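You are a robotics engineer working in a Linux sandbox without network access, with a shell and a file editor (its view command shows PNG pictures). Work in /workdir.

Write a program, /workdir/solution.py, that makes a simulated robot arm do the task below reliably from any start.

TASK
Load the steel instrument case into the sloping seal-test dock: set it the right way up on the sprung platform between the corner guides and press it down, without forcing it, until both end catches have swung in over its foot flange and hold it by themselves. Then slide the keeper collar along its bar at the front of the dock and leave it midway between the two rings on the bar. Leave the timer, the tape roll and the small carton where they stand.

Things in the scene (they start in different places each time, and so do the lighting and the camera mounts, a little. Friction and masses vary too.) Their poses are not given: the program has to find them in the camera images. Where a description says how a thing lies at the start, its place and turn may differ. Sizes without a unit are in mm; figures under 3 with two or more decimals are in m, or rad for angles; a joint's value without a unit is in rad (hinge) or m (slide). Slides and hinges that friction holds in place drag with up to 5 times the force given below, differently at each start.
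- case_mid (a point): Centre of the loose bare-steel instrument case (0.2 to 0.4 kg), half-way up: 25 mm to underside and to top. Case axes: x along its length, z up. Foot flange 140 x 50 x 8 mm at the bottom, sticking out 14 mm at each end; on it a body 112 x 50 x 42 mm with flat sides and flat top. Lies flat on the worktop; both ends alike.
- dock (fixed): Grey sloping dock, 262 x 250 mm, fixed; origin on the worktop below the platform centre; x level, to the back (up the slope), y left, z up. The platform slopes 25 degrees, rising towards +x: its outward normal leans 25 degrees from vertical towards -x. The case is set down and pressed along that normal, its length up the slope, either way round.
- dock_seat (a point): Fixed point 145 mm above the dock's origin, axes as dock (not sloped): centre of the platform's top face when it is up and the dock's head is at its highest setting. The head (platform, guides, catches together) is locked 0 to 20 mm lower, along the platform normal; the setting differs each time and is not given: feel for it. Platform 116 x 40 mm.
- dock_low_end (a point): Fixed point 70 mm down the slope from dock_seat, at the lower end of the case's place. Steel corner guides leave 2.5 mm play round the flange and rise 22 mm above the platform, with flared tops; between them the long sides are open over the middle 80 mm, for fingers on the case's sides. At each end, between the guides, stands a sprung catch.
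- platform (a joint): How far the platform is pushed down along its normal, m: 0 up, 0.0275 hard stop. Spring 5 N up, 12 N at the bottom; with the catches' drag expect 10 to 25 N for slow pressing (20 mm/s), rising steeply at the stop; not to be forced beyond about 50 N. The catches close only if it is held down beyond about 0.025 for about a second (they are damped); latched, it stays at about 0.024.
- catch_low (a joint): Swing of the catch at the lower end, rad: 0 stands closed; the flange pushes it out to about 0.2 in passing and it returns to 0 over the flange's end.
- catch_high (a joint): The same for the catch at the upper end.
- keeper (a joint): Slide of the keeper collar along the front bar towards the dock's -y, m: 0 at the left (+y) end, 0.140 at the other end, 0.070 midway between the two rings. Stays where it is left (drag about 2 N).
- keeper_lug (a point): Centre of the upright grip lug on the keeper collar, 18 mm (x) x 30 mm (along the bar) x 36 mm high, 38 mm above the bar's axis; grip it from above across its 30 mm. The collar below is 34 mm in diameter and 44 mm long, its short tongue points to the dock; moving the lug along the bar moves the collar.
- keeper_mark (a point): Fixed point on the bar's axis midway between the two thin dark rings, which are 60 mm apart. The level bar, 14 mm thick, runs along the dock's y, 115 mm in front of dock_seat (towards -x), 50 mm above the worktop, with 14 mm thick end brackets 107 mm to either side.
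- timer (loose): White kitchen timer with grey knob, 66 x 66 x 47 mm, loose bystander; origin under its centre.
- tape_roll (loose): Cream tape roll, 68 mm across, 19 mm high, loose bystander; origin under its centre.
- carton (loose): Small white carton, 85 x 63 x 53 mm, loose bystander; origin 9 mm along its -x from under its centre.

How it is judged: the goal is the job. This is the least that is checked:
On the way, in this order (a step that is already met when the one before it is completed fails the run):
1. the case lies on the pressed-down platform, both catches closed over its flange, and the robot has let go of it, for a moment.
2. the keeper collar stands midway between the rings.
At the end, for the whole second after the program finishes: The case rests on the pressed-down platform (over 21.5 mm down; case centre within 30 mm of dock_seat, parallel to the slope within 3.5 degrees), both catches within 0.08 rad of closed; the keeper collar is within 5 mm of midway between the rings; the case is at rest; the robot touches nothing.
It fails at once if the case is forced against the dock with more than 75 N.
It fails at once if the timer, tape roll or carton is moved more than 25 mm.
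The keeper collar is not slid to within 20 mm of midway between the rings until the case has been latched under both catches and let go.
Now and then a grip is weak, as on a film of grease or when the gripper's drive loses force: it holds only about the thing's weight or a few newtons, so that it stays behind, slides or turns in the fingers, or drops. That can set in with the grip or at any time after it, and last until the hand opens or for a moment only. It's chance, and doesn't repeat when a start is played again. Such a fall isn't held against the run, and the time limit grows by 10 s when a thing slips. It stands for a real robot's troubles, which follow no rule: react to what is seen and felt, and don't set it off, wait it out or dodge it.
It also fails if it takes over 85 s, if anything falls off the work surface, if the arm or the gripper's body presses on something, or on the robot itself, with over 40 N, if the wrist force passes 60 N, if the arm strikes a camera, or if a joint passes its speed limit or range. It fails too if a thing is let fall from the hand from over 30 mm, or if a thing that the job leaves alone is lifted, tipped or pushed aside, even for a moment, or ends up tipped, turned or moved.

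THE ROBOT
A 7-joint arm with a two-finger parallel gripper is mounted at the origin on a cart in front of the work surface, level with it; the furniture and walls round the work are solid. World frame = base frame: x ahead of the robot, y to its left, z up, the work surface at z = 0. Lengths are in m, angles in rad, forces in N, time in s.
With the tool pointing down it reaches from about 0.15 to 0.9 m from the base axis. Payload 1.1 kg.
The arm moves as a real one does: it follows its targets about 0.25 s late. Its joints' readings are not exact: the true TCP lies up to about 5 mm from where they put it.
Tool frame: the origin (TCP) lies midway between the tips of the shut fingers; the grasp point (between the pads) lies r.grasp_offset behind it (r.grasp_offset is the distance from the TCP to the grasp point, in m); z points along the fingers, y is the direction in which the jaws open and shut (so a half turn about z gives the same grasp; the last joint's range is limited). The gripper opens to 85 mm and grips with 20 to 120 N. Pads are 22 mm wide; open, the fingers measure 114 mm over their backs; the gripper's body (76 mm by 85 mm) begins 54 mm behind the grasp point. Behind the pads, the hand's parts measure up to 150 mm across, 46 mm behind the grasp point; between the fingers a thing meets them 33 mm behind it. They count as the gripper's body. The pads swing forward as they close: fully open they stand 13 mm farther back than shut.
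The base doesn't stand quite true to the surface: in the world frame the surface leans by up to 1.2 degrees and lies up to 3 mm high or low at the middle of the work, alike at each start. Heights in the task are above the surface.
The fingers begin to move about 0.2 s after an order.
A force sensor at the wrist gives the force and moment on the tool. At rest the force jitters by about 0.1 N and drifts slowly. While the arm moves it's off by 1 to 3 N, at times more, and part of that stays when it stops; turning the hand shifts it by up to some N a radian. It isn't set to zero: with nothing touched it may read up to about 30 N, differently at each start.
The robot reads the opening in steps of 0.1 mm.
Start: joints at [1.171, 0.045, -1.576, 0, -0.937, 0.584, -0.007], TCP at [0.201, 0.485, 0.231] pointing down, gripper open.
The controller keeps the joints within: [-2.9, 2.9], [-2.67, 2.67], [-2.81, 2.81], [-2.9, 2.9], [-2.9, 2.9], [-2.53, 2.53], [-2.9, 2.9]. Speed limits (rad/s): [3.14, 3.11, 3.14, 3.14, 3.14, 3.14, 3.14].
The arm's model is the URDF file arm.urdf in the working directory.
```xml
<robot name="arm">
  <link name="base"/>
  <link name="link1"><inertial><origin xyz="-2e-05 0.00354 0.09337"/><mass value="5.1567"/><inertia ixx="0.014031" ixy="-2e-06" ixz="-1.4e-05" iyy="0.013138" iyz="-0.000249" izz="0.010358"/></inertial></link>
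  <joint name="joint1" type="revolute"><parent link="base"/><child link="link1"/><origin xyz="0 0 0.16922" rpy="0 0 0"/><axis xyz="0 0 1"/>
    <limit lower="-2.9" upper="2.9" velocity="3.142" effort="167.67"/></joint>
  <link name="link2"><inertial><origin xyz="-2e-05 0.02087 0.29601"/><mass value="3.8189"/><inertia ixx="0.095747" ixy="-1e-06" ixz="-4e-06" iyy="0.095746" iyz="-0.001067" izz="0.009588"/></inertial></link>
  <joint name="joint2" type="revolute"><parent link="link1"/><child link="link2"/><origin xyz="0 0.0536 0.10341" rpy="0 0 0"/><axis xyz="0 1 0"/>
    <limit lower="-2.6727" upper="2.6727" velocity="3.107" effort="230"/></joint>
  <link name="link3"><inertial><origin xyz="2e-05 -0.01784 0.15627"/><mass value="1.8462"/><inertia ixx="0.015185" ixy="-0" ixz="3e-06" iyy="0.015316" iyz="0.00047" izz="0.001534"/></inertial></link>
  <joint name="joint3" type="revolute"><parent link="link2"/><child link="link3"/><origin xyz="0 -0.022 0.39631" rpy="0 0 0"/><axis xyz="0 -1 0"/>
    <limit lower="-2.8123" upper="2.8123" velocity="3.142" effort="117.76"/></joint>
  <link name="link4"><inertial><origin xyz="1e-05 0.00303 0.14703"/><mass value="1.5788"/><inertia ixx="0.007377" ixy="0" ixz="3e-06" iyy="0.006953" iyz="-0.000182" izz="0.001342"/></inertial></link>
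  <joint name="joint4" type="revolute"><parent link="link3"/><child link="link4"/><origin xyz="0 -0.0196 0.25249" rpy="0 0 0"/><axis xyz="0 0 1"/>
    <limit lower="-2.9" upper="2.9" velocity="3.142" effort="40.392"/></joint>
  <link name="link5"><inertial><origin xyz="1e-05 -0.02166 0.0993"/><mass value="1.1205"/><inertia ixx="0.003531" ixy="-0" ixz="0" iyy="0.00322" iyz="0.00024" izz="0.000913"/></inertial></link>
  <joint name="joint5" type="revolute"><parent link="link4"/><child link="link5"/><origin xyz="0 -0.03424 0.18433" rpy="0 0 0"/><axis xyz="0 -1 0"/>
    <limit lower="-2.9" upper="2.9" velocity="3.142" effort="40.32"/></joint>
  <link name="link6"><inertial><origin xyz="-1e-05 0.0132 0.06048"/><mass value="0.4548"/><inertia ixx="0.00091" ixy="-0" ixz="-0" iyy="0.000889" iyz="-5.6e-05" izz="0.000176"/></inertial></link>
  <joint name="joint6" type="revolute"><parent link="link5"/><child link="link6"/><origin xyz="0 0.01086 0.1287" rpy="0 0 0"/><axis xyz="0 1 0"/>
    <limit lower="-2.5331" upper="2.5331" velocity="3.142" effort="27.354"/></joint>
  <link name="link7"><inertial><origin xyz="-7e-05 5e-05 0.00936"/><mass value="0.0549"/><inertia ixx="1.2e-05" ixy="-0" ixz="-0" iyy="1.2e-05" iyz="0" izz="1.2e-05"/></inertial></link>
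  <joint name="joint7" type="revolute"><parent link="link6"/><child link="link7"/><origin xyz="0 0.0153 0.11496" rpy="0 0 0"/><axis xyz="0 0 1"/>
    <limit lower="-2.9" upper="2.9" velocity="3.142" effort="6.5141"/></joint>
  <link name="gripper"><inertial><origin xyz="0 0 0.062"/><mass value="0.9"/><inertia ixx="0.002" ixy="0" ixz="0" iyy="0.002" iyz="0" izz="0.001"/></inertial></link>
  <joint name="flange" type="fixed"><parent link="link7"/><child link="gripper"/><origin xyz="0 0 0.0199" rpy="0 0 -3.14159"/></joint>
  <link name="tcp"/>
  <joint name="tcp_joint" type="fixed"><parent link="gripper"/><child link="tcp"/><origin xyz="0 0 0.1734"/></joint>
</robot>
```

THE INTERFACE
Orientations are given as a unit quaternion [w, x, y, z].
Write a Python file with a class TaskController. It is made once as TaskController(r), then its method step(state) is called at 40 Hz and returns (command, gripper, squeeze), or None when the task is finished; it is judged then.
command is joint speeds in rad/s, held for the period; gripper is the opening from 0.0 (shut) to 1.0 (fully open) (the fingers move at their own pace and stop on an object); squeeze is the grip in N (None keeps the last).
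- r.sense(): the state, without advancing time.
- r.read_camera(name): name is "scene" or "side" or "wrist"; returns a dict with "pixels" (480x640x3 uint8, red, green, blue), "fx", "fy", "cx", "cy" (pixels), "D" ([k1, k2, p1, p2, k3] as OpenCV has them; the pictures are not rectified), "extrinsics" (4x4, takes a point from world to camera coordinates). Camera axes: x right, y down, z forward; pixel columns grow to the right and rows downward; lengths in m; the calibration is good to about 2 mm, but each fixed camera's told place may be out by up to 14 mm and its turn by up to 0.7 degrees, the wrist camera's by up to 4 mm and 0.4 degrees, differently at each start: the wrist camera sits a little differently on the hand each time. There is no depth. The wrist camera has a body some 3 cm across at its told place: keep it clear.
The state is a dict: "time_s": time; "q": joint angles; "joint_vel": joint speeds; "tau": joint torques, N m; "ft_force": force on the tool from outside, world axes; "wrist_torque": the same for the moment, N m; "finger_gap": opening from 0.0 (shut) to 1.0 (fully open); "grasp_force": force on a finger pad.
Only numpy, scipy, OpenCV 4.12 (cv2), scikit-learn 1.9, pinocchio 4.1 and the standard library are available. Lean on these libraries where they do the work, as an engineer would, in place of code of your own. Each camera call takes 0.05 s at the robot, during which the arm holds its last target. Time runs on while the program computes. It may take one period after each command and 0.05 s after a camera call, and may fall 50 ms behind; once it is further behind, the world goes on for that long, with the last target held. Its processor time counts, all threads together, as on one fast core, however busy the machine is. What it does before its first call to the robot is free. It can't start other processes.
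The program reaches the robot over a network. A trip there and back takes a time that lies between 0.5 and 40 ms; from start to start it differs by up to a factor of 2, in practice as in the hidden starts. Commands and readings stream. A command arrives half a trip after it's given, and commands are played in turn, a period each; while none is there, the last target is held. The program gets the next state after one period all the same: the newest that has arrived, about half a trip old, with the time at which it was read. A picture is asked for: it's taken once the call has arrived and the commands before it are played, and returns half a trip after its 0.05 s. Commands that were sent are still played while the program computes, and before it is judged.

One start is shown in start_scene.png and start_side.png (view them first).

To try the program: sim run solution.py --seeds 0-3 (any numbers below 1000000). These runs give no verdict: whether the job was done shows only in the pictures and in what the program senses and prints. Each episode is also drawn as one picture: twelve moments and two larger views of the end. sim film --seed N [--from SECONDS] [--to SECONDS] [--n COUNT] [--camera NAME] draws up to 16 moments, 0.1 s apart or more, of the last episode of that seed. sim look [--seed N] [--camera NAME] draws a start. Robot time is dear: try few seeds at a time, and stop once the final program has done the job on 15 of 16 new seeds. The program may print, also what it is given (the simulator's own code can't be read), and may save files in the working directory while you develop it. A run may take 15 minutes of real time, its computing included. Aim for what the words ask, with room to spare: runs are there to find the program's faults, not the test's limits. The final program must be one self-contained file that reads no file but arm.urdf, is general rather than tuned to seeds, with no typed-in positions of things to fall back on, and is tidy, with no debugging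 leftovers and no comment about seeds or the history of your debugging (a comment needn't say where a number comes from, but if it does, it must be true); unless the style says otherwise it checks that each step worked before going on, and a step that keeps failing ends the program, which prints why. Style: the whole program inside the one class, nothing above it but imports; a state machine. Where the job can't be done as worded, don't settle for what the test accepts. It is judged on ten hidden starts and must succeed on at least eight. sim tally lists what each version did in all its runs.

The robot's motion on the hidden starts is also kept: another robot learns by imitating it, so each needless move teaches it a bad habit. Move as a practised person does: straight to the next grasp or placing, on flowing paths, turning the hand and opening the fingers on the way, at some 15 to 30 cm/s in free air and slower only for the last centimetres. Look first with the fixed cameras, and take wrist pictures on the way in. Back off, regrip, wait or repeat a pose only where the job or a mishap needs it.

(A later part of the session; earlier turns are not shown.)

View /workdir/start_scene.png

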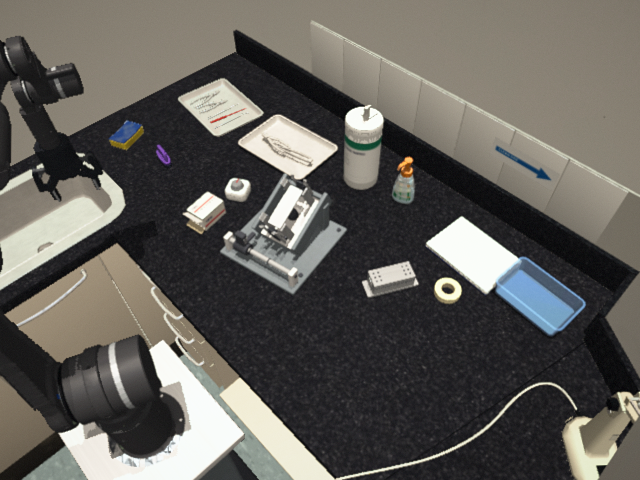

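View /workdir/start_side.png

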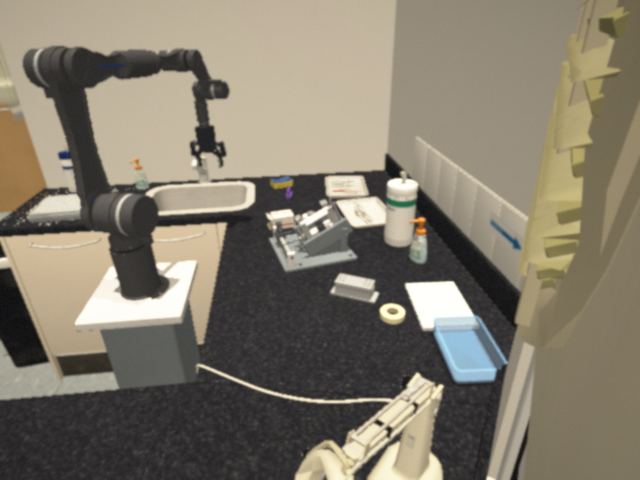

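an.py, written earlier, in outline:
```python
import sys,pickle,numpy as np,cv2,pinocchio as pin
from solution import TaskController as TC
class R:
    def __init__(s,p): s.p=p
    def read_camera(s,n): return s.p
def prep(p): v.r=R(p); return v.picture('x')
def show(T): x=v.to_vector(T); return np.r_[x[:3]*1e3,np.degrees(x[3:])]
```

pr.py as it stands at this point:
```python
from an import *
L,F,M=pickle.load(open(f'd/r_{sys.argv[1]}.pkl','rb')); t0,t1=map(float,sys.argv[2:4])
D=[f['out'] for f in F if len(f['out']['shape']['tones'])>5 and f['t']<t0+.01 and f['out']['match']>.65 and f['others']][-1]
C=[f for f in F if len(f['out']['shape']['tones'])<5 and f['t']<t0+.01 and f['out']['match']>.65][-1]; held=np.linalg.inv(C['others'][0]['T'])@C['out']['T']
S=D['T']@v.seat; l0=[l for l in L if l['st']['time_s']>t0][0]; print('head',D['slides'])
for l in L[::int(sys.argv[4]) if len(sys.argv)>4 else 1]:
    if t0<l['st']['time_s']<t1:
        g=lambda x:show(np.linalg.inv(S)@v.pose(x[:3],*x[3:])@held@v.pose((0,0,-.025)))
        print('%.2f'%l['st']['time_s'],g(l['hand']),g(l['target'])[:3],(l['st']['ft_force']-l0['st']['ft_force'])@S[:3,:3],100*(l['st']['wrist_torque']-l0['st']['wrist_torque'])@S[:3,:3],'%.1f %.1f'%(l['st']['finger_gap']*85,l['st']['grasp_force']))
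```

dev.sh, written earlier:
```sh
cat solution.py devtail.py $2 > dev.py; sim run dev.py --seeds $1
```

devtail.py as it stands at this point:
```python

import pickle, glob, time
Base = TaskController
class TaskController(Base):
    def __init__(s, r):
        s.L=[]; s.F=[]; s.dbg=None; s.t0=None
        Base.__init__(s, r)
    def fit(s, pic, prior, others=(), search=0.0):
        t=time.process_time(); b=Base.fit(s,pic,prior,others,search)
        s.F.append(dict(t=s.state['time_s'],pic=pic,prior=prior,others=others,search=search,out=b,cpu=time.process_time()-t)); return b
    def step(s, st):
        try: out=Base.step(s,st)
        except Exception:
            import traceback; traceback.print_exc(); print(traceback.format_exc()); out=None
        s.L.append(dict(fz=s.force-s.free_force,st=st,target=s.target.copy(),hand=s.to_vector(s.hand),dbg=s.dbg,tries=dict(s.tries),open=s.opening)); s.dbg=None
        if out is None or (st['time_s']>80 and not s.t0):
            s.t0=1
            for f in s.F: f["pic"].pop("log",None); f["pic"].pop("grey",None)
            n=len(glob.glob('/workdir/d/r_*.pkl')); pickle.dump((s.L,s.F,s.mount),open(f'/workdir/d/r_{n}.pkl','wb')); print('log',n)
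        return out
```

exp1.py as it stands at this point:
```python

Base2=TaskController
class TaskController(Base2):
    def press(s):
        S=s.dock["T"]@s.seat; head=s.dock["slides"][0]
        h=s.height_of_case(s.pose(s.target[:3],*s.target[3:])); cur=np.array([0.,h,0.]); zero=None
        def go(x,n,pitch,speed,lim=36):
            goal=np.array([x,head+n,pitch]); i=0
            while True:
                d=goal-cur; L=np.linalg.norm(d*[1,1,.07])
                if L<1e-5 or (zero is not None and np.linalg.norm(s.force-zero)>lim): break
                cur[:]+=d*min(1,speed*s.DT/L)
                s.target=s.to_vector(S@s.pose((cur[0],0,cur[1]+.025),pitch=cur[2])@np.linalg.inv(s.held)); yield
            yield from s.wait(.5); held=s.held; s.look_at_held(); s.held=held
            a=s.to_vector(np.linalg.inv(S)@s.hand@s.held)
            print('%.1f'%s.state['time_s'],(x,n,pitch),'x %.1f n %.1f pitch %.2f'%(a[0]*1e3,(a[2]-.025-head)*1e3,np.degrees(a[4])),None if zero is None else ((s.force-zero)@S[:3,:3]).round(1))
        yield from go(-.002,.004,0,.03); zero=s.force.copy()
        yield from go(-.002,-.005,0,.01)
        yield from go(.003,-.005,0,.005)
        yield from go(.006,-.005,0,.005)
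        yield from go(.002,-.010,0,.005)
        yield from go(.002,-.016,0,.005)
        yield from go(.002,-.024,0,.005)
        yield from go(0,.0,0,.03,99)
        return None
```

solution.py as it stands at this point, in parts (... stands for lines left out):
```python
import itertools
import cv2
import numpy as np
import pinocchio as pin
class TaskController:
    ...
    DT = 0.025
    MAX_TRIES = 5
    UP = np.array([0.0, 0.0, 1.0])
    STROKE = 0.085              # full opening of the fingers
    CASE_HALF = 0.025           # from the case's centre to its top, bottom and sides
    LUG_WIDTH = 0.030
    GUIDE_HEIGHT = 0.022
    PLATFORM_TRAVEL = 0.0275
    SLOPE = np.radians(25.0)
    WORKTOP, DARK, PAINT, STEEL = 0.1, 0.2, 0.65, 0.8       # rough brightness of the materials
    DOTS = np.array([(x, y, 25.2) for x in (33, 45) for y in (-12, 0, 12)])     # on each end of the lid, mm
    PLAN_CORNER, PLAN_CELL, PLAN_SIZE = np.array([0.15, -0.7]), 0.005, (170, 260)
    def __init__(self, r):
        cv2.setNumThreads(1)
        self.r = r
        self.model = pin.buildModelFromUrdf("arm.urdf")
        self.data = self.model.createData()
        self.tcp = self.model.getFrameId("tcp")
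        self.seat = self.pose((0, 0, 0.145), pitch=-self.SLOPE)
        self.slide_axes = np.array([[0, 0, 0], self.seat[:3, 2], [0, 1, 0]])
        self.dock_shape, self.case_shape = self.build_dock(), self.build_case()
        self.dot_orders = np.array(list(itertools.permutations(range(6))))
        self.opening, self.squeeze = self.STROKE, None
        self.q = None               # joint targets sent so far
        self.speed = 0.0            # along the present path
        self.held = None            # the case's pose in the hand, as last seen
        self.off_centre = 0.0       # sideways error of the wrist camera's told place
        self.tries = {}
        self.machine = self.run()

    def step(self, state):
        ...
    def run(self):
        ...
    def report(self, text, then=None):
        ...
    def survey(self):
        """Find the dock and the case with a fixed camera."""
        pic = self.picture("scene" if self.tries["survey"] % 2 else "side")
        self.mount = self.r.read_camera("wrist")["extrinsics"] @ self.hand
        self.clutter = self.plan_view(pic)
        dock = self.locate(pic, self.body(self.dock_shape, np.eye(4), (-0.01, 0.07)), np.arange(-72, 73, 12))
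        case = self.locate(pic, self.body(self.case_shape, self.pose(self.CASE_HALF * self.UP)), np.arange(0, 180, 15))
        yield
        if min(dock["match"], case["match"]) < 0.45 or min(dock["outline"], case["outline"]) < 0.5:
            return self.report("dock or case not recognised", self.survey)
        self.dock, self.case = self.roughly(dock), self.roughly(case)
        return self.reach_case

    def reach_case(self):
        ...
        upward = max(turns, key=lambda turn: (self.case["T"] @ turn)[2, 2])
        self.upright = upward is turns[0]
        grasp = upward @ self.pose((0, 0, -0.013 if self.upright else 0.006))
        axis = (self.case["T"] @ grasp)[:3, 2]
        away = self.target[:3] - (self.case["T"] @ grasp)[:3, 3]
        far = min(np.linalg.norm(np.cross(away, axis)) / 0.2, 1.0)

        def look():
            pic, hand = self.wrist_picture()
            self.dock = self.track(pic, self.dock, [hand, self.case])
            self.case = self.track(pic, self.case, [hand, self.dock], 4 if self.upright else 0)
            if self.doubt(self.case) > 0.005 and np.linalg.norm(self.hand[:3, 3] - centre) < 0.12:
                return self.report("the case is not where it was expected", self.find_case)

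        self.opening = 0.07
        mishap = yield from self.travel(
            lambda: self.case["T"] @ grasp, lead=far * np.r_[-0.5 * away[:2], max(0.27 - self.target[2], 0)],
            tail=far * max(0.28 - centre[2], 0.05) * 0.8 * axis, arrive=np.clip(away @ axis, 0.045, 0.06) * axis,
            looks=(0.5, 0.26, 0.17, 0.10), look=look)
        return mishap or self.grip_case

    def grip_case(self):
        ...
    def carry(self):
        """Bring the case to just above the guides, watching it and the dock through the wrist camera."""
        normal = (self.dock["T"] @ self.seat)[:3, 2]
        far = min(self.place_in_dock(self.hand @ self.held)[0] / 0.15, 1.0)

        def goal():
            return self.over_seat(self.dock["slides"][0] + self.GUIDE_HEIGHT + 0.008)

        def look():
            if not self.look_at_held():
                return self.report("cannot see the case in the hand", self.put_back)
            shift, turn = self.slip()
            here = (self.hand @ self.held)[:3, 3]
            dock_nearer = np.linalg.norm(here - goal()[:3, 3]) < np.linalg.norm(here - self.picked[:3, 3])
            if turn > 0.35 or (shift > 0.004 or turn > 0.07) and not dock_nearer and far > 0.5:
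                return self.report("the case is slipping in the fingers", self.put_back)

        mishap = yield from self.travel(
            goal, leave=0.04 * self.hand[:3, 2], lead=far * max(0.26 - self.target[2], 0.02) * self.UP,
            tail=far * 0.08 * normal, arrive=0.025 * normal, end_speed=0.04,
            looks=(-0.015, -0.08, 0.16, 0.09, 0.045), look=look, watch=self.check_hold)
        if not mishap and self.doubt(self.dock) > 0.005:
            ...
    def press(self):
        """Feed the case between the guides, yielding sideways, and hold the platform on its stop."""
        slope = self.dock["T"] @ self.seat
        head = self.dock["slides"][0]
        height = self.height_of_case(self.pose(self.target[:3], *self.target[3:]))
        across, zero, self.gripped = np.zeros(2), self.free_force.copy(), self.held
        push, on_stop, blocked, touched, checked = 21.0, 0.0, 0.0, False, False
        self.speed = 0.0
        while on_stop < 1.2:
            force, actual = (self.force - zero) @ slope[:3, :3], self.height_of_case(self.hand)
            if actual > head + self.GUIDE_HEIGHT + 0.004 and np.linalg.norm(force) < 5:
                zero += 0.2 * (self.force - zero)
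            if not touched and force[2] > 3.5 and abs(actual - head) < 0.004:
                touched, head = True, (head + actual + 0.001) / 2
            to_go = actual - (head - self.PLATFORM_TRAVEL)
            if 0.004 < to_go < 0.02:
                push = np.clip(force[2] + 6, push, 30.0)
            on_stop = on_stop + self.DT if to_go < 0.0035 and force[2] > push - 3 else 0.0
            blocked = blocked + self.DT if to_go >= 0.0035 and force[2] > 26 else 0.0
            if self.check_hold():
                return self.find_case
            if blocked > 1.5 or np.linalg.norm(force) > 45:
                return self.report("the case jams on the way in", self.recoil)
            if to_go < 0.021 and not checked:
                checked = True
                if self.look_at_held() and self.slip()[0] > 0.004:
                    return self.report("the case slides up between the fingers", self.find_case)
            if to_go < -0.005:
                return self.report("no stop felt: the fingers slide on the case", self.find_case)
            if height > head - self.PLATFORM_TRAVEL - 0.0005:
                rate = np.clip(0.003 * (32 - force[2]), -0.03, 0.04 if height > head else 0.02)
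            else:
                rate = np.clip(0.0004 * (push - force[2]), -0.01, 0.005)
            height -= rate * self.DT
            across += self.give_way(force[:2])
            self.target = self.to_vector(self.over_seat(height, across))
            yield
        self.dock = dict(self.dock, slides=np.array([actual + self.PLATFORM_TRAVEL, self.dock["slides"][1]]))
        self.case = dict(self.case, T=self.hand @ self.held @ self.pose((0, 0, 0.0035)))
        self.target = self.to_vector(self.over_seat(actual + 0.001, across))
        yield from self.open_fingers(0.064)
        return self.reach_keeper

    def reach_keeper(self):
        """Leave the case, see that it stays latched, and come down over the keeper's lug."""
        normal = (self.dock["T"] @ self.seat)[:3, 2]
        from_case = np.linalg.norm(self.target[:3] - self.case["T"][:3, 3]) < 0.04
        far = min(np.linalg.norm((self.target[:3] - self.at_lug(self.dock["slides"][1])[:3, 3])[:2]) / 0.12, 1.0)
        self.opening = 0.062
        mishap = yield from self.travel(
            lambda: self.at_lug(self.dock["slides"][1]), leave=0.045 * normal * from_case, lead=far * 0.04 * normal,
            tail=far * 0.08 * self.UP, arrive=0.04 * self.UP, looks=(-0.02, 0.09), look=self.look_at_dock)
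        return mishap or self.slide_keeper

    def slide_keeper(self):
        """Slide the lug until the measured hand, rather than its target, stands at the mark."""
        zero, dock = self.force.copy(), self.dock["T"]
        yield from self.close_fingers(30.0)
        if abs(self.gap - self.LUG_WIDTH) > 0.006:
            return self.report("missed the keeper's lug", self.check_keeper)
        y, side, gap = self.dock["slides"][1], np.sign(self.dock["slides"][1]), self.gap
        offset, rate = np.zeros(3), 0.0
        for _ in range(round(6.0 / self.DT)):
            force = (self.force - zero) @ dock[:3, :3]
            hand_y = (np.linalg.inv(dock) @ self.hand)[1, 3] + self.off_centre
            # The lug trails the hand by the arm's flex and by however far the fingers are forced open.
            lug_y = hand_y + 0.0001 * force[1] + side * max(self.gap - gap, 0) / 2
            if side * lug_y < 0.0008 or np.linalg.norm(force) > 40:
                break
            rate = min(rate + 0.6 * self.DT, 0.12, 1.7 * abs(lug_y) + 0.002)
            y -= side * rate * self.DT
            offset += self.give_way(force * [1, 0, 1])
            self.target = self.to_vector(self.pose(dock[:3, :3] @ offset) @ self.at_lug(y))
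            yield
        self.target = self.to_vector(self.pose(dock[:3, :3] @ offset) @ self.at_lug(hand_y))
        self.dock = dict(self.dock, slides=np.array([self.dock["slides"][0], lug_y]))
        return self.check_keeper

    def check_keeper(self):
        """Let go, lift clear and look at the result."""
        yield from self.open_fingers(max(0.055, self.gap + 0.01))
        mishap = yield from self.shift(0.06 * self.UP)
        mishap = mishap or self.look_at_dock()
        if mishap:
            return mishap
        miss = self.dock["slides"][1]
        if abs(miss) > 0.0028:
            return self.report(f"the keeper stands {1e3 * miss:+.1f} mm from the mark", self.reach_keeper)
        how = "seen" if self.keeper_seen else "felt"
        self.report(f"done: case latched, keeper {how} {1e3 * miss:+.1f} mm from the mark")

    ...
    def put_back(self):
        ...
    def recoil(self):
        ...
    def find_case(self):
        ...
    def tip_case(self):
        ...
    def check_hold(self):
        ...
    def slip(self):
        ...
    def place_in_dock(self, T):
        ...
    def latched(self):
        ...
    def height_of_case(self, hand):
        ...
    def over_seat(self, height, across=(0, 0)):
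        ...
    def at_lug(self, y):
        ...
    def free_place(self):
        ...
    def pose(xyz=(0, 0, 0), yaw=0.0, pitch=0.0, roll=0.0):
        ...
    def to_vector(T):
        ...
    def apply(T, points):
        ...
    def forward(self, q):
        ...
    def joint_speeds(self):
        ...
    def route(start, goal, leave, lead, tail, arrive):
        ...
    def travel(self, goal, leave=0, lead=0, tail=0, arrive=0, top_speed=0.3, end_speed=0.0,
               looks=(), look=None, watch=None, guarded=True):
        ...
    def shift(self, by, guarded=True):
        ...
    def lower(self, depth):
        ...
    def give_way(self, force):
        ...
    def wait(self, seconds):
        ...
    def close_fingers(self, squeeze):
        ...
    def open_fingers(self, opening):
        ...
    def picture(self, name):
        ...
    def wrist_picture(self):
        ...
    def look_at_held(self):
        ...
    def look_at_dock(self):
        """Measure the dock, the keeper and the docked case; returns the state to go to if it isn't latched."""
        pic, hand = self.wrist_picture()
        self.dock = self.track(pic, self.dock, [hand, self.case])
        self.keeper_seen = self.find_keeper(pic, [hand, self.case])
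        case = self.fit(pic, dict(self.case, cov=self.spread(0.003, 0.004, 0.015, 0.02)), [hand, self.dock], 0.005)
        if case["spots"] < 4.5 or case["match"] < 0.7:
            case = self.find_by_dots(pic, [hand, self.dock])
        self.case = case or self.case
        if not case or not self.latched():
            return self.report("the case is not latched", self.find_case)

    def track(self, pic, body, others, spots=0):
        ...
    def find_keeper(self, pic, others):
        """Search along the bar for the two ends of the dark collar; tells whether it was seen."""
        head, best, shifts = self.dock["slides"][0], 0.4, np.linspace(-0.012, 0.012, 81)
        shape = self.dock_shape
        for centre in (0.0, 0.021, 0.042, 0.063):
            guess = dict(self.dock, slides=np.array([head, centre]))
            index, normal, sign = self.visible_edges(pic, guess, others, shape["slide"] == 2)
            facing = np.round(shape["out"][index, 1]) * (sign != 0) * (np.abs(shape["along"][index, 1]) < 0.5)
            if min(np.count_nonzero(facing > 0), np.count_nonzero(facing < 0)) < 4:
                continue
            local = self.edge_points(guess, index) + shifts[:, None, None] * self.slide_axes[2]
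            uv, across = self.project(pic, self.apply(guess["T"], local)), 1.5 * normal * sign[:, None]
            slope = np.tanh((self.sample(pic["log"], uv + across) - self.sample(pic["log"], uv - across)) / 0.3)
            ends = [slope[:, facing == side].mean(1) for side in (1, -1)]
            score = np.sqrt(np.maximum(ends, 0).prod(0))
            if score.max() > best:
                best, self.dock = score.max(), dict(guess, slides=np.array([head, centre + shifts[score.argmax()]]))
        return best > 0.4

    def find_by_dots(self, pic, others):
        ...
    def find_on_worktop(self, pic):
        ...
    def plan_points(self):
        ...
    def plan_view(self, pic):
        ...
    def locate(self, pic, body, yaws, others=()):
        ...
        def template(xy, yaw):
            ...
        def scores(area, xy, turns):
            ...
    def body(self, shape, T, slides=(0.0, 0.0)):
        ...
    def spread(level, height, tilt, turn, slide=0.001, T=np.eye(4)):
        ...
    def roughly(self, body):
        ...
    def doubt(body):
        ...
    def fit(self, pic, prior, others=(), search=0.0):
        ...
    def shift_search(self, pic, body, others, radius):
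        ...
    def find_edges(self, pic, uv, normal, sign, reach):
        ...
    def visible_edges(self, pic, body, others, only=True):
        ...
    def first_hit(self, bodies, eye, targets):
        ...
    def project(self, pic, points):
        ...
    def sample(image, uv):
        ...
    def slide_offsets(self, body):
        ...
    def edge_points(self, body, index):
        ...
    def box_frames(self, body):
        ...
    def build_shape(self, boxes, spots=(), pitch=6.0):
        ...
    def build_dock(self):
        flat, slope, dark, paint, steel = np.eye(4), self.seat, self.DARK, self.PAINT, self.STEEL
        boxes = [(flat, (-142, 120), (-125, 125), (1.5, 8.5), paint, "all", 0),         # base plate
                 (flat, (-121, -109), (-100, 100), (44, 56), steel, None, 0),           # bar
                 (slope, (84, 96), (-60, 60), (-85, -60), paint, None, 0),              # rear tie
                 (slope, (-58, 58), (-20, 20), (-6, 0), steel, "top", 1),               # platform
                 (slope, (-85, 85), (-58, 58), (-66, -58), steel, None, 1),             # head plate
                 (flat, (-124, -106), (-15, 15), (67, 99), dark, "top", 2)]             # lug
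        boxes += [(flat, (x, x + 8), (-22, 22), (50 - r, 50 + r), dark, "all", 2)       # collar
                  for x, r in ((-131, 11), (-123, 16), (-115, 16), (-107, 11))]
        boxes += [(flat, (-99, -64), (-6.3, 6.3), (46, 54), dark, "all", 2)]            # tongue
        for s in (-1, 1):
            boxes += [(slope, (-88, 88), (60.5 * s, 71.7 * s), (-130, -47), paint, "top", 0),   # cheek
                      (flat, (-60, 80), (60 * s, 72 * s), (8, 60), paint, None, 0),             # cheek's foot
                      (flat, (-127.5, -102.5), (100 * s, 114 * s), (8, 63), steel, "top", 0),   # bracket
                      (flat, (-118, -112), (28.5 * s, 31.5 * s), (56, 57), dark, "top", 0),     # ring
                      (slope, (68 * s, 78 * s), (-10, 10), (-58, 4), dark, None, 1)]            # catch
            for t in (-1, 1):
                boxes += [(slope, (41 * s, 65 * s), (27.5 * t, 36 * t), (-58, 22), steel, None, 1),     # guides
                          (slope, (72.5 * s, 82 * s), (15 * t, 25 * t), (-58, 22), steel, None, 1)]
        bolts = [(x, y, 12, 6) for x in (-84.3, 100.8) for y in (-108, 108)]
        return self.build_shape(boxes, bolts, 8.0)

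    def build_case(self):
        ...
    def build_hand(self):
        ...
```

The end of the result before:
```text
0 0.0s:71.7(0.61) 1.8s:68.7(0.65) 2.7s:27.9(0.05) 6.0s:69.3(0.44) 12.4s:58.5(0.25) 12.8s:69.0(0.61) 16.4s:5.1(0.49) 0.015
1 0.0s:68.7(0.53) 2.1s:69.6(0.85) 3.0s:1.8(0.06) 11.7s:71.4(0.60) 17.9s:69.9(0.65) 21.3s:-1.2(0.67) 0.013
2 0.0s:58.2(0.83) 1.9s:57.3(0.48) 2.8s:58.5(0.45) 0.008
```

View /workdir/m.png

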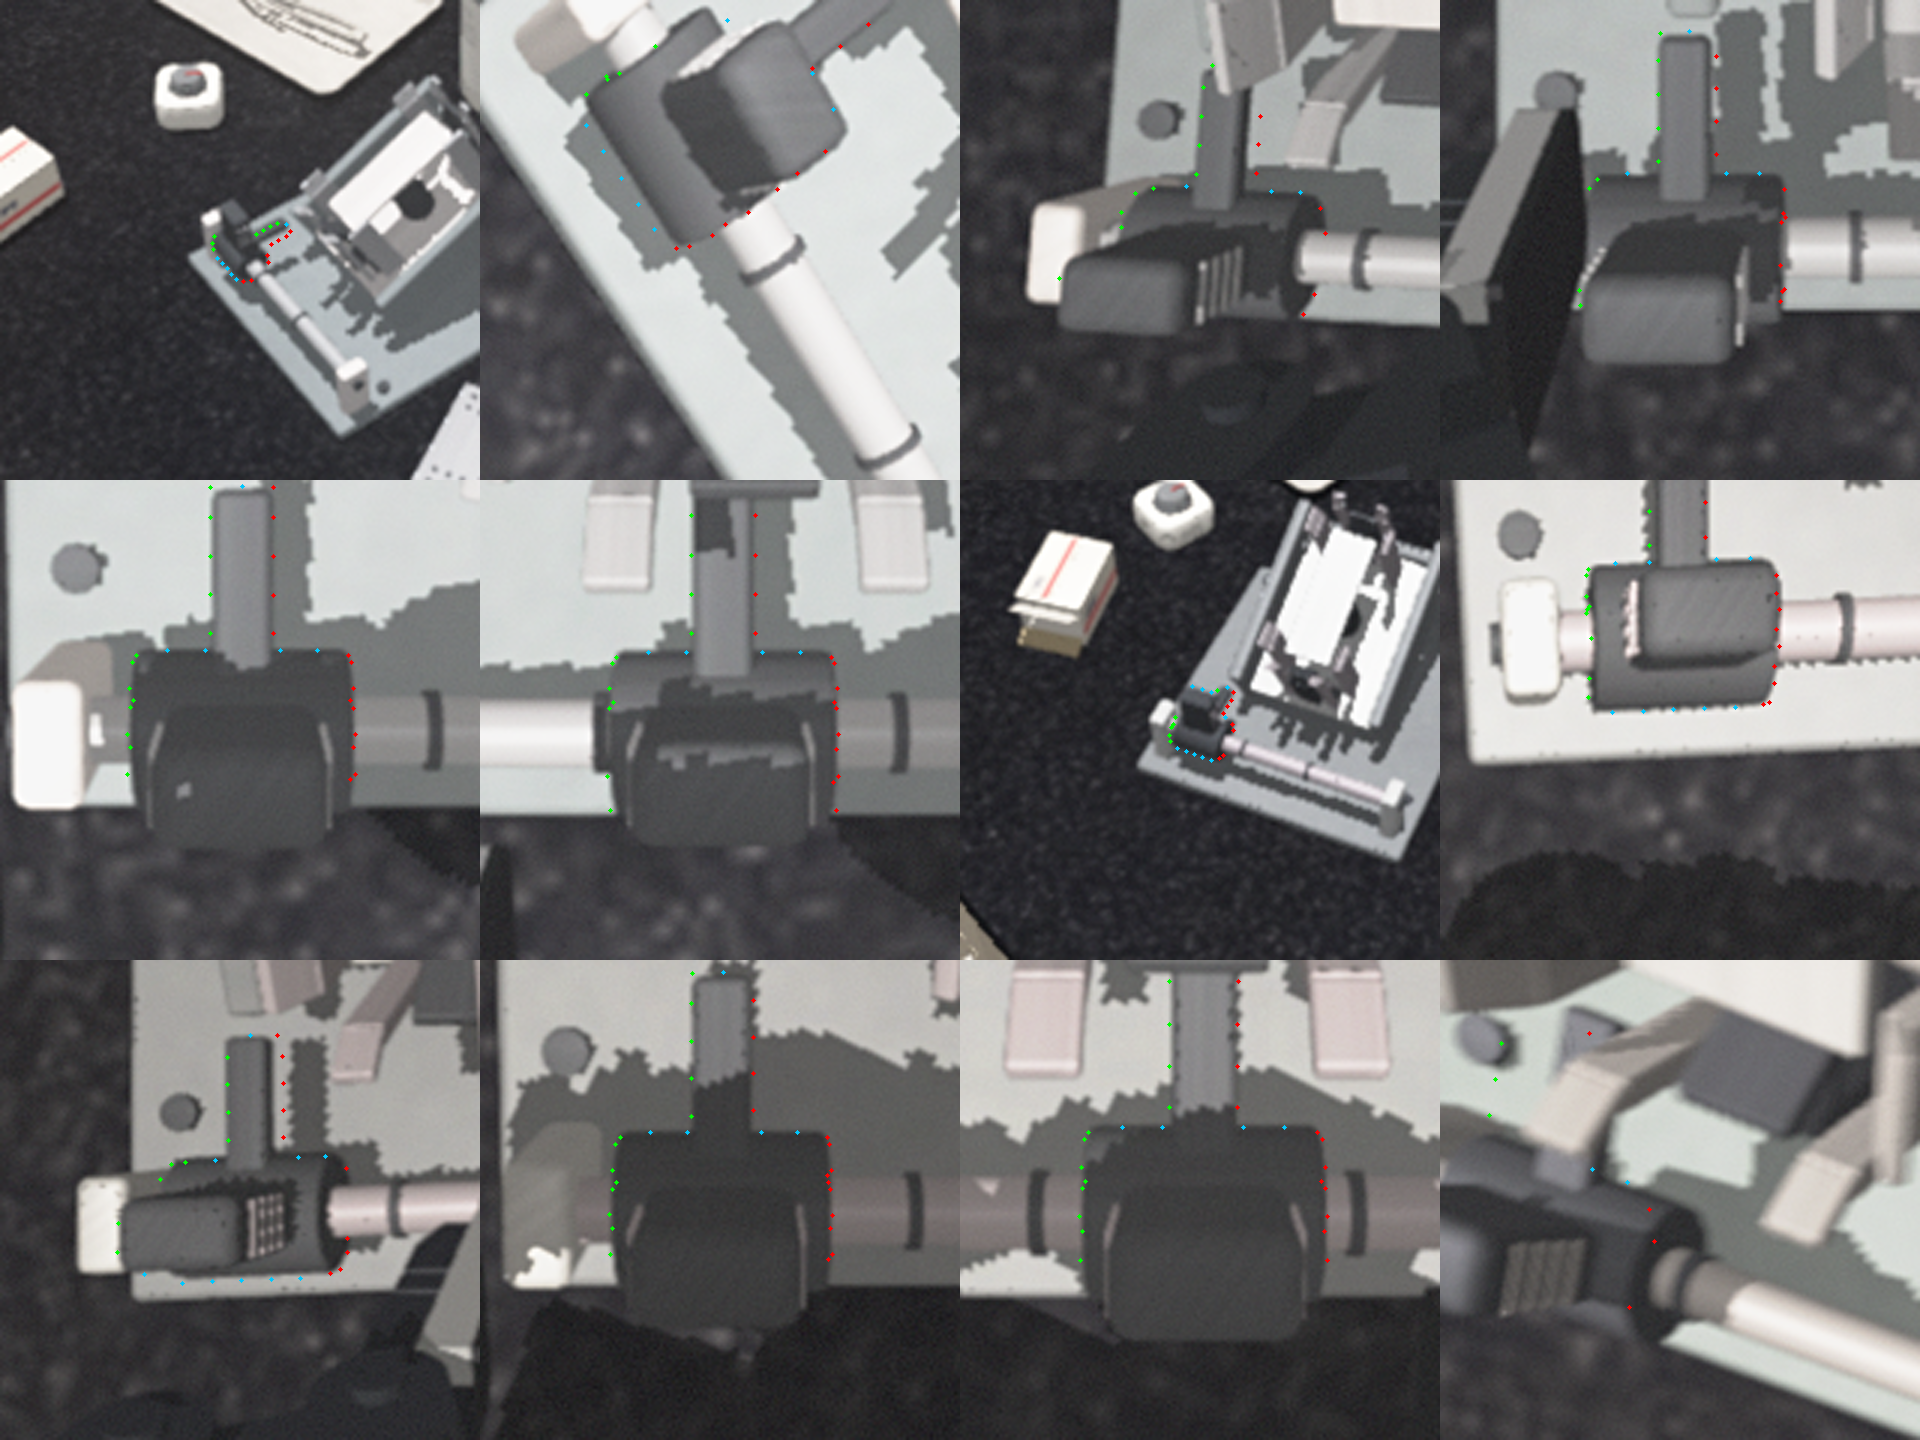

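```bash
cd /workdir; python - <<'E'
s=open('solution.py').read()
def rep(a,b):
    global s
    assert a in s,a; s=s.replace(a,b)
rep('(-99, -64), (-6.3, 6.3), (46, 54)','(-99, -64), (-5.8, 5.8), (52, 57)')
rep('dark collar; tells whether it was seen."""','dark collar."""')
rep('[0], 0.4, np.linspace','[0], 0.35, np.linspace')
rep('''        return best > 0.4
''','''                self.keeper_seen = True
''')
rep('self.keeper_seen = self.find_keeper(pic, [hand, self.case])','self.find_keeper(pic, [hand, self.case])')
rep('''        self.dock, self.case = self.roughly(dock), self.roughly(case)
''','''        self.dock, self.case = self.roughly(dock), self.roughly(case)
        self.find_keeper(pic, [])
''')
rep('''        self.tries = {}
''','''        self.keeper_seen = False    # since it was last touched
        self.tries = {}
''')
rep('''        self.opening = 0.062
        mishap''','''
        def look():
            mishap = self.look_at_dock()
            if not mishap and not self.keeper_seen and np.linalg.norm(self.hand[:3, 3] - lug) < 0.1:
                return self.report("the keeper has not been seen", self.check_keeper)
            return mishap

        self.opening = 0.062
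        mishap''')
rep('looks=(-0.02, 0.09), look=self.look_at_dock)','looks=(-0.02, 0.09), look=look)')
rep('''        far = min(np.linalg.norm((self.target[:3] - self.at_lug(self.dock["slides"][1])[:3, 3])[:2]) / 0.12, 1.0)
''','''        lug = self.at_lug(self.dock["slides"][1])[:3, 3]
        far = min(np.linalg.norm(self.target[:2] - lug[:2]) / 0.12, 1.0)
''')
rep('''        yield from self.close_fingers(30.0)
''','''        self.keeper_seen = False
        yield from self.close_fingers(30.0)
''')
rep('''        how = "seen" if self.keeper_seen else "felt"
        self.report(f"done: case latched, keeper {how} {1e3 * miss:+.1f} mm from the mark")''','''        self.report(f"done: case latched, keeper {'seen' if self.keeper_seen else 'felt'} {1e3 * miss:+.1f} mm off")''')
rep('np.linalg.norm(force) > 45','np.linalg.norm(force) > 38')
open('solution.py','w').write(s)
d=open('devtail.py').read()
d=d.replace("    def step(s, st):","""    def press(s):
        print('head %.1f keeper %.1f dock %s'%(*(s.dock['slides']*1e3),np.round(s.to_vector(s.dock['T']),3)))
        nxt=yield from Base.press(s)
        return None if nxt==s.recoil else nxt
    def step(s, st):""")
open('devtail.py','w').write(d)
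E
bash dev.sh 4-9
```

```text
seed 4: ran (17.5 s, 0.08 s of it while the program computed)
  peaks (forces smoothed over 0.04 s; joint_speed as a share of its limit): {'wrist_N': 27.83, 'joint_speed': 0.22}
  printed:
    head -14.8 keeper 44.8 dock [ 0.603  0.076  0.003 -0.088  0.005  0.018]
     16.1 s  done: case latched, keeper seen -1.2 mm off
    log 4
seed 5: ran (17.6 s, 0.07 s of it while the program computed)
  peaks (forces smoothed over 0.04 s; joint_speed as a share of its limit): {'wrist_N': 31.95, 'joint_speed': 0.25}
  printed:
    head -3.9 keeper 41.9 dock [ 0.546  0.144  0.006 -0.403  0.006  0.018]
     16.2 s  done: case latched, keeper seen -2.1 mm off
    log 6
seed 6: ran (18.52 s, 0.07 s of it while the program computed)
  peaks (forces smoothed over 0.04 s; joint_speed as a share of its limit): {'wrist_N': 27.7, 'joint_speed': 0.23}
  printed:
    head -9.5 keeper 47.8 dock [ 0.554  0.037  0.007 -0.021  0.006  0.019]
     17.1 s  done: case latched, keeper seen -0.9 mm off
    log 5
seed 7: ran (18.84 s)
  peaks (forces smoothed over 0.04 s; joint_speed as a share of its limit): {'wrist_N': 23.83, 'joint_speed': 0.28}
  printed:
    head -17.0 keeper 62.3 dock [ 0.65   0.105  0.006 -0.354  0.01   0.016]
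     17.5 s  done: case latched, keeper seen -1.8 mm off
    log 7
seed 8: ran (18.15 s, 0.07 s of it while the program computed)
  peaks (forces smoothed over 0.04 s; joint_speed as a share of its limit): {'wrist_N': 25.45, 'joint_speed': 0.39}
  printed:
    head -14.7 keeper 37.9 dock [ 0.618  0.141  0.006 -0.054  0.004  0.017]
     16.8 s  done: case latched, keeper seen -1.5 mm off
    log 9
seed 9: ran (17.34 s)
  peaks (forces smoothed over 0.04 s; joint_speed as a share of its limit): {'wrist_N': 26.66, 'joint_speed': 0.25}
  printed:
    head -15.9 keeper 60.2 dock [ 0.564  0.014  0.005  0.163 -0.004  0.017]
     16.0 s  done: case latched, keeper seen -1.2 mm off
    log 8
seed 4 drawn, picture: /workdir/pics/film_14_4.png
seed 5 drawn, picture: /workdir/pics/film_14_5.png
seed 6 drawn, picture: /workdir/pics/film_14_6.png
seed 7 drawn, picture: /workdir/pics/film_14_7.png
seed 8 drawn, picture: /workdir/pics/film_14_8.png
seed 9 drawn, picture: /workdir/pics/film_14_9.png
6 run
```

```bash
cd /workdir; cat > h.py <<'E'
from an import *
np.set_printoptions(precision=3)
for n in (4,5,6,7,8,9):
    L,F,M=pickle.load(open(f'd/r_{n}.pkl','rb'))
    S=[l for l in L if 'slide_keeper' in l['tries'] and 'check_keeper' not in l['tries']]
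    R=v.pose((0,0,0),*S[10]['hand'][3:])[:3,:3]
    f=np.array([l['st']['ft_force'] for l in S])@R; m=np.array([l['st']['wrist_torque'] for l in S])@R
    f-=f[8:14].mean(0); m-=m[8:14].mean(0)
    print(n,'hy',np.linalg.lstsq(f[25:,[1,2]],m[25:,0],rcond=None)[0],'hx',np.linalg.lstsq(f[25:,[0,2]],m[25:,1],rcond=None)[0],f[-1],m[-1])
E
python h.py; python pr.py 6 7 11.5 3; python pr.py 7 8.2 11 3
```

```text
4 hy [ 0.189 -0.001] hx [-0.198  0.002] [ 0.023  7.328 -1.147] [ 1.413  0.08  -0.307]
5 hy [ 0.207 -0.003] hx [-0.161  0.009] [  3.945   3.816 -11.607] [ 0.831 -0.71  -0.162]
6 hy [ 0.132 -0.016] hx [-0.193  0.01 ] [ 2.807  3.993 -6.78 ] [ 0.606 -0.487 -0.107]
7 hy [ 0.163 -0.003] hx [-0.216 -0.003] [-1.771  8.101  0.075] [ 1.417  0.418 -0.332]
8 hy [ 0.21  -0.004] hx [-0.151  0.006] [ 5.461  7.209 -0.682] [ 1.543 -0.878 -0.253]
9 hy [0.198 0.002] hx [-0.199 -0.004] [ 2.684  4.91  -7.863] [ 0.999 -0.387 -0.143]
head [-0.  0.]
7.08 [  7.5 -67.4  90.6  -0.7   0.6  -0.9] [  2.7 -17.5  77. ] [-1.1 -0.9  0.8] [ 0.4 -0.5  0.4] 49.0 74.4
7.15 [  6.  -54.   88.2  -0.4   0.4  -0.7] [ 1.3 -7.8 69.5] [-1.6 -1.3  1.4] [-7.9  0.3  1.4] 49.0 74.4
7.22 [  4.9 -41.5  85.3  -0.3   0.3  -0.5] [ 0.2 -1.7 60.3] [-0.6 -1.4  1.2] [-5.7  0.  -0.1] 49.0 74.4
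7.37 [  2.3 -21.   76.1  -0.2   0.2  -0.2] [-0.4  0.3 50.6] [-0.4 -0.3  0.7] [-2.2  2.4  0.6] 49.0 74.4
7.44 [  1.6 -13.6  70.4  -0.2   0.2  -0.2] [-0.6  0.2 42.1] [-0.4 -1.1  1.1] [-4.6  2.1 -0.4] 49.0 74.4
7.58 [ 1.5 -4.5 58.9 -0.1  0.   0.1] [-1.   0.  35.2] [-1.  -1.5  0.1] [-8.5  1.6 -0.3] 49.0 74.4
7.65 [ 1.9 -0.4 53.1 -0.  -0.1  0.3] [-1.2 -0.1 29.8] [-0.5 -0.7  0.5] [-4.8 -0.4 -0.3] 49.0 74.4
7.72 [ 1.7  1.6 47.6  0.  -0.1  0.4] [-1.4 -0.2 26.1] [-0.5 -0.7  0.2] [-4.7  0.1  0.9] 49.0 74.4
7.80 [ 0.9  1.7 41.7  0.  -0.   0.3] [-1.6 -0.2 23.1] [-0.4 -0.9  0.9] [-7.7  1.8  1.4] 49.0 74.4
7.88 [ 0.1  1.1 36.   0.   0.   0.3] [-1.6 -0.2 20.1] [-0.5 -1.6  0.3] [-6.6  1.1  0.2] 49.0 74.4
7.95 [-0.4  0.6 31.2  0.   0.1  0.3] [-1.6 -0.2 17.1] [-0.6 -1.   0.2] [-8.7  2.6  0. ] 49.0 74.4
8.03 [-0.6  0.4 27.2 -0.   0.1  0.3] [-1.6 -0.2 14.1] [-0.6 -0.6  0.6] [-8.9  0.7 -0.5] 49.0 74.4
8.10 [-0.7  0.4 23.7 -0.   0.2  0.3] [-1.6 -0.2 11.1] [-0.7 -1.1  0.6] [-8.5  1.9 -0.2] 49.0 74.4
8.18 [-0.7  0.3 20.4 -0.   0.2  0.3] [-1.6 -0.2  8.1] [-0.6 -1.2  0.6] [-8.4  0.6  0. ] 49.0 74.4
8.25 [-0.7  0.3 17.2  0.   0.2  0.3] [-1.6 -0.2  5.1] [-0.7 -0.6  0.6] [-8.7  0.1  1.2] 49.0 74.4
8.32 [-0.8  0.3 14.1  0.   0.2  0.3] [-1.6 -0.2  2.1] [-0.6 -0.8  0.7] [-6.6  1.   0.5] 49.0 74.4
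8.40 [-0.8  0.3 11.   0.1  0.2  0.3] [-1.6 -0.1 -0.9] [-0.8 -1.1  0.2] [-8.2  0.3 -0.2] 49.0 74.4
8.47 [-0.9  0.2  7.9  0.1  0.2  0.3] [-1.6 -0.1 -3.9] [-0.5 -0.8  0.7] [-7.   0.7  0.1] 49.0 74.4
8.55 [-0.9  0.3  4.9  0.1  0.2  0.3] [-1.6 -0.1 -5.4] [-0.6 -0.5  0.5] [-6.8  0.6  0.3] 49.0 74.4
8.62 [-0.9  0.2  1.9  0.1  0.2  0.3] [-1.6 -0.1 -6.9] [-0.7 -0.8  0.6] [-7.2  0.6  1.2] 49.0 74.4
8.70 [-1.   0.2 -0.8  0.1  0.2  0.3] [-1.6 -0.1 -8.4] [-0.2 -1.2  0.1] [-8.5  0.1  1.2] 49.0 74.4
8.78 [-1.2  0.1 -3.   0.1  0.2  0.2] [-1.6 -0.1 -9.9] [-1.1 -0.9  1.3] [-9.3 14.9  0.9] 49.0 74.4
8.85 [-1.2  0.2 -4.6  0.1  0.2  0.2] [ -1.6  -0.1 -11.4] [-2.2 -1.8  6.2] [-23.5  30.1   2.2] 49.0 75.1
8.93 [-1.   0.3 -6.   0.   0.2  0.3] [ -1.6  -0.1 -12.9] [-1.8 -1.7  7.3] [-29.6  27.6   0.5] 49.0 75.2
9.00 [-0.7  0.5 -7.5  0.   0.2  0.3] [ -1.6  -0.1 -14.4] [-1.8 -2.   7.9] [-32.6  31.7   0.8] 49.0 75.3
9.07 [-0.6  0.6 -9.1  0.   0.2  0.3] [ -1.6  -0.1 -15.9] [-1.8 -1.9  8.6] [-30.8  32.1   0.1] 49.0 75.4
9.22 [ -0.6   0.6 -12.1   0.    0.2   0.3] [ -1.8  -0.2 -17.5] [-1.9 -1.8  9.7] [-32.6  29.8  -0.4] 49.0 75.5
9.29 [ -0.7   0.6 -13.5   0.    0.2   0.3] [ -1.8  -0.2 -19. ] [-1.6 -1.9 10.1] [-33.3  30.1   1.8] 49.0 75.6
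9.37 [ -0.6   0.6 -14.7   0.    0.1   0.3] [ -1.8  -0.1 -20.5] [-1.6 -1.6 10.7] [-34.   35.2   1.6] 49.0 75.6
9.44 [ -0.6   0.6 -15.8   0.    0.    0.3] [ -1.8  -0.1 -22. ] [-1.6 -1.8 11.2] [-35.5  39.9  -0.2] 49.0 75.7
9.52 [ -0.7   0.6 -16.9   0.1   0.    0.4] [ -1.8  -0.1 -23.5] [-2.9 -2.2 15.7] [-37.8  58.4   4.9] 49.0 76.1
9.59 [ -1.    0.8 -17.9   0.    0.    0.4] [ -1.8  -0.1 -25. ] [-6.3 -2.  19.7] [-30.   92.4   2.3] 49.0 76.5
9.67 [ -1.5   0.9 -19.5   0.    0.    0.4] [ -1.9  -0.1 -26.5] [-3.1 -1.2 11.1] [-22.3  73.3   2.1] 49.0 75.3
9.74 [ -1.6   0.9 -21.5   0.1   0.    0.4] [ -1.9  -0.1 -28. ] [-3.1 -0.8 10.6] [-15.3  74.8   0.7] 49.0 75.4
9.82 [ -1.5   0.9 -23.    0.1   0.    0.4] [ -1.9  -0.1 -29.5] [-3.6 -0.9 11.2] [-17.1  75.7   2. ] 49.0 75.4
9.89 [ -1.6   0.9 -24.5   0.1   0.    0.4] [ -1.9  -0.1 -31. ] [-3.7 -0.7 11.9] [-18.7  78.2   2.3] 49.0 75.4
9.97 [ -1.6   0.9 -26.    0.1   0.    0.4] [ -1.9  -0.1 -32.2] [-2.7 -0.9  8.9] [-21.3  54.5   0.1] 49.0 75.5
10.04 [ -1.5   0.9 -27.5   0.1   0.    0.4] [ -1.9  -0.1 -32.5] [-2.9 -1.  11.6] [-21.2  72.1  -1.6] 49.0 75.4
10.12 [ -1.4   0.9 -28.9   0.    0.    0.4] [ -1.9  -0.1 -32.9] [-2.6 -0.8 11. ] [-22.   66.8  -2.1] 49.0 75.5
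10.19 [ -1.4   0.9 -30.    0.    0.    0.4] [ -1.9  -0.1 -33.3] [-2.7 -0.8 11.2] [-22.7  69.2  -1.2] 49.0 75.5
10.27 [ -1.3   0.9 -30.7   0.    0.    0.4] [ -1.9  -0.1 -33.6] [-3.7 -1.4 18.4] [-43.4  85.5  -1.8] 49.0 76.6
10.34 [ -1.3   0.9 -30.8   0.    0.    0.4] [ -1.9  -0.1 -33.8] [-4.2 -1.9 25.4] [-60.4  98.9   0.4] 49.0 77.4
10.42 [ -1.3   0.9 -30.8   0.    0.    0.4] [ -1.9  -0.1 -33.8] [-4.7 -2.6 28. ] [-78.4 108.4   1.2] 49.0 77.6
10.49 [ -1.3   0.9 -30.9   0.    0.    0.4] [ -2.   -0.1 -33.6] [-5.6 -3.  32.9] [-87.4 124.    1.5] 49.0 78.1
10.57 [ -1.3   0.9 -30.9   0.    0.    0.4] [ -2.   -0.1 -33.4] [-5.6 -3.3 34. ] [-93.1 127.2   2.3] 49.0 78.2
10.64 [ -1.3   0.9 -30.9   0.    0.    0.4] [ -2.1  -0.1 -33.2] [-5.7 -3.5 34.1] [-95.6 127.6   2.8] 49.0 78.2
10.72 [ -1.3   0.9 -30.9   0.    0.    0.4] [ -2.2  -0.1 -33. ] [-5.6 -3.5 34.2] [-95.4 126.7   3.8] 49.0 78.2
10.79 [ -1.3   0.9 -30.9   0.    0.    0.4] [ -2.2  -0.1 -32.7] [-5.6 -3.4 34.1] [-95.2 125.8   4.9] 49.0 78.2
10.87 [ -1.3   0.9 -30.9   0.    0.    0.4] [ -2.3  -0.1 -32.5] [-5.7 -3.5 34.1] [-94.9 126.9   5. ] 49.0 78.2
10.94 [ -1.3   0.9 -30.9   0.    0.    0.4] [ -2.4  -0.1 -32.2] [-5.7 -3.6 34. ] [-95.8 126.6   5.6] 49.0 78.2
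11.02 [ -1.3   0.9 -30.9   0.    0.    0.4] [ -2.4  -0.1 -32. ] [-5.8 -3.5 34.2] [-95.7 125.2   7. ] 49.0 78.3
11.09 [ -1.3   0.9 -30.9   0.    0.    0.4] [ -2.5  -0.1 -31.8] [-5.7 -3.5 34.1] [-95.7 125.8   7.8] 49.0 78.3
11.17 [ -1.3   0.9 -30.8   0.    0.    0.4] [ -2.6  -0.1 -31.5] [-5.7 -3.4 34.2] [-96.5 126.3   8.8] 49.0 78.3
11.24 [ -1.3   0.9 -30.9   0.    0.    0.4] [ -2.6  -0.1 -31.1] [-5.6 -3.4 34.1] [-96.2 125.9   8.9] 49.0 78.3
11.32 [ -1.3   0.9 -30.9   0.    0.    0.4] [ -2.7  -0.1 -30.7] [-5.6 -3.5 34.1] [-95.6 126.2  11. ] 49.0 78.3
11.39 [ -1.3   0.9 -30.9   0.    0.    0.4] [ -2.8  -0.1 -30.3] [-5.6 -3.5 34.2] [-96.3 125.3  10.2] 49.0 78.3
11.47 [ -1.3   0.9 -30.9   0.    0.    0.4] [ -2.8  -0.1 -29.9] [-5.6 -3.4 34.2] [-96.  125.2  11. ] 49.0 78.3
head [-0.   0.1]
8.22 [ 1.   0.5  2.1 -0.  -0.1  0.1] [  0.   -0.  -10.1] [0. 0. 0.] [0. 0. 0.] 48.9 75.3
8.29 [ 0.9  0.4 -1.  -0.  -0.1  0.1] [ -0.   -0.  -13.1] [ 0.1 -0.5 -0.3] [-1.3 -0.1 -0.5] 48.9 75.3
8.37 [ 0.9  0.4 -4.2 -0.  -0.1  0. ] [ -0.   -0.  -16.1] [-0.1 -0.2 -0.7] [ 0.4 -1.1  1.2] 48.9 75.3
8.44 [ 0.8  0.4 -7.2 -0.  -0.1  0. ] [  0.   -0.  -18.1] [-0.2  0.2  0. ] [ 0.7 -2.4  0.5] 48.9 75.3
8.52 [  0.8   0.4 -10.2  -0.   -0.1   0. ] [ -0.   -0.  -19.6] [-0.2 -0.   0.2] [ 0.4 -1.8  0.8] 48.9 75.3
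8.59 [  0.7   0.3 -13.1  -0.   -0.1   0. ] [ -0.   -0.  -21.1] [0.  0.2 0.3] [ 0.7 -1.1  0.4] 48.9 75.3
8.67 [  0.6   0.3 -15.5  -0.   -0.    0. ] [ -0.   -0.  -22.6] [ 0.  -0.1 -0. ] [ 0.7 -1.3  1.3] 48.9 75.3
8.74 [  0.7   0.3 -17.4  -0.   -0.1   0. ] [  0.   -0.  -24.1] [-0.1 -0.1 -0.3] [-0.7 -0.5  0.9] 48.9 75.3
8.82 [  0.8   0.3 -19.1  -0.   -0.1   0. ] [  0.   -0.  -25.6] [-0.1 -0.1  0.1] [ 1.  -0.9  1.2] 48.9 75.3
8.89 [  0.8   0.4 -20.7  -0.   -0.1   0. ] [ -0.   -0.  -27.1] [-0.  -0.1 -0.2] [-0.1 -1.3  0.3] 48.9 75.3
8.97 [  0.6   0.3 -22.1  -0.   -0.    0. ] [ -0.   -0.  -28.6] [-0.5 -0.1  5.2] [-6.9 24.8  3.4] 48.9 75.8
9.04 [  0.6   0.3 -23.4  -0.   -0.    0. ] [ -0.   -0.  -30.1] [-1.1 -0.5  5.5] [-9.7 36.3  2.7] 48.9 75.8
9.18 [  0.8   0.4 -26.1  -0.   -0.1   0. ] [  0.2   0.  -32. ] [-1.2 -0.4  6.8] [-14.4  43.8   1.5] 48.9 76.1
9.26 [  1.    0.5 -27.4  -0.   -0.1   0. ] [  0.2   0.  -33.5] [-1.5 -0.6  7. ] [-16.1  47.6   1.7] 48.9 76.2
9.33 [  1.1   0.5 -28.7  -0.   -0.1   0.1] [  0.2   0.  -35. ] [-1.4 -0.6  7.9] [-15.7  53.9   0.8] 48.9 76.2
9.41 [  1.1   0.6 -30.1  -0.   -0.2   0.1] [  0.2   0.  -36.5] [-1.6 -0.4  8.8] [-13.9  55.7   1. ] 48.9 76.3
9.48 [  1.2   0.6 -31.5   0.   -0.2   0.1] [  0.2   0.  -38. ] [-1.5 -0.8  9.4] [-14.3  58.7  -0.2] 48.9 76.4
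9.56 [  1.2   0.6 -33.    0.   -0.2   0.1] [  0.2   0.  -39.5] [-1.5 -0.1 10. ] [-15.9  62.1  -0.1] 48.9 76.4
9.63 [  1.2   0.6 -34.4   0.   -0.2   0.1] [  0.2   0.  -41. ] [-1.8 -0.3 10.8] [-16.9  65.8   1.4] 48.9 76.5
9.71 [  1.2   0.6 -35.8   0.   -0.2   0.1] [  0.2   0.  -42.5] [-2.  -0.5 11.3] [-17.9  68.6  -0.1] 48.9 76.6
9.78 [  1.2   0.6 -37.3   0.   -0.2   0.1] [  0.2   0.  -44. ] [-1.7 -0.4  8.4] [-18.4  66.5   1.3] 48.9 76.4
9.86 [  1.2   0.6 -39.    0.   -0.2   0.1] [  0.2   0.  -45.5] [-1.1 -0.   8.9] [-14.3  59.4   0. ] 48.9 76.4
9.93 [  1.2   0.6 -40.5   0.   -0.2   0.1] [  0.2   0.  -45.9] [-1.  -0.7  9. ] [-14.   61.    0.4] 48.9 76.4
10.01 [  1.2   0.6 -42.    0.   -0.2   0.1] [  0.2   0.  -46.3] [-1.1  0.1  9.7] [-14.4  58.4   1.2] 48.9 76.4
10.08 [  1.2   0.6 -43.2   0.   -0.2   0.1] [  0.2   0.  -46.6] [-1.1 -0.2  9.6] [-14.1  58.9   0.5] 48.9 76.4
10.16 [  1.3   0.6 -44.1   0.   -0.2   0.1] [  0.2   0.  -46.9] [-1.2 -0.4 10. ] [-14.2  59.2  -0.7] 48.9 76.5
10.23 [  1.2   0.6 -44.8   0.   -0.2   0.1] [  0.2   0.  -47.3] [-1.1 -0.2  9.8] [-17.   57.9   0.9] 48.9 76.5
10.31 [  1.2   0.6 -45.3   0.   -0.2   0.1] [  0.2   0.  -47.6] [-1.3 -0.1  9.7] [-14.7  59.7   0.5] 48.9 76.4
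10.38 [  1.2   0.6 -45.7   0.   -0.2   0.1] [  0.2   0.  -48. ] [-1.2 -0.5 10.5] [-15.2  60.5  -0.6] 48.9 76.5
10.46 [  1.2   0.6 -46.    0.   -0.2   0.1] [  0.2   0.  -48.3] [-1.1 -0.3 10.5] [-16.   60.4  -0.2] 48.9 76.5
10.53 [  1.3   0.6 -46.4   0.   -0.2   0.1] [  0.2   0.  -48.6] [-1.2 -0.4 10.6] [-16.3  61.4   0.3] 48.9 76.5
10.61 [  1.2   0.6 -46.7   0.   -0.2   0.1] [  0.2   0.  -48.9] [-0.7 -0.3 10.1] [-17.9  55.2  -0.4] 48.9 76.5
10.68 [  1.3   0.6 -47.1   0.   -0.2   0.1] [  0.2   0.  -49.3] [-1.2 -0.3 10.5] [-17.7  58.4  -0.3] 48.9 76.5
10.76 [  1.2   0.6 -47.4   0.   -0.2   0.1] [  0.2   0.  -49.6] [-1.2 -0.4 10.4] [-15.8  59.3  -0.7] 48.9 76.5
10.83 [  1.3   0.6 -47.7   0.   -0.2   0.1] [  0.2   0.  -49.9] [-1.  -0.3 10.7] [-15.8  58.6  -0.2] 48.9 76.5
10.91 [  1.3   0.7 -48.    0.   -0.2   0.1] [  0.2   0.  -50.2] [-1.1 -0.2 10.6] [-16.1  59.1  -0.5] 48.9 76.5
10.98 [  1.3   0.6 -48.4   0.   -0.2   0.1] [  0.2   0.  -50.5] [-1.  -0.1 10.6] [-17.6  58.7  -0.5] 48.9 76.5
```

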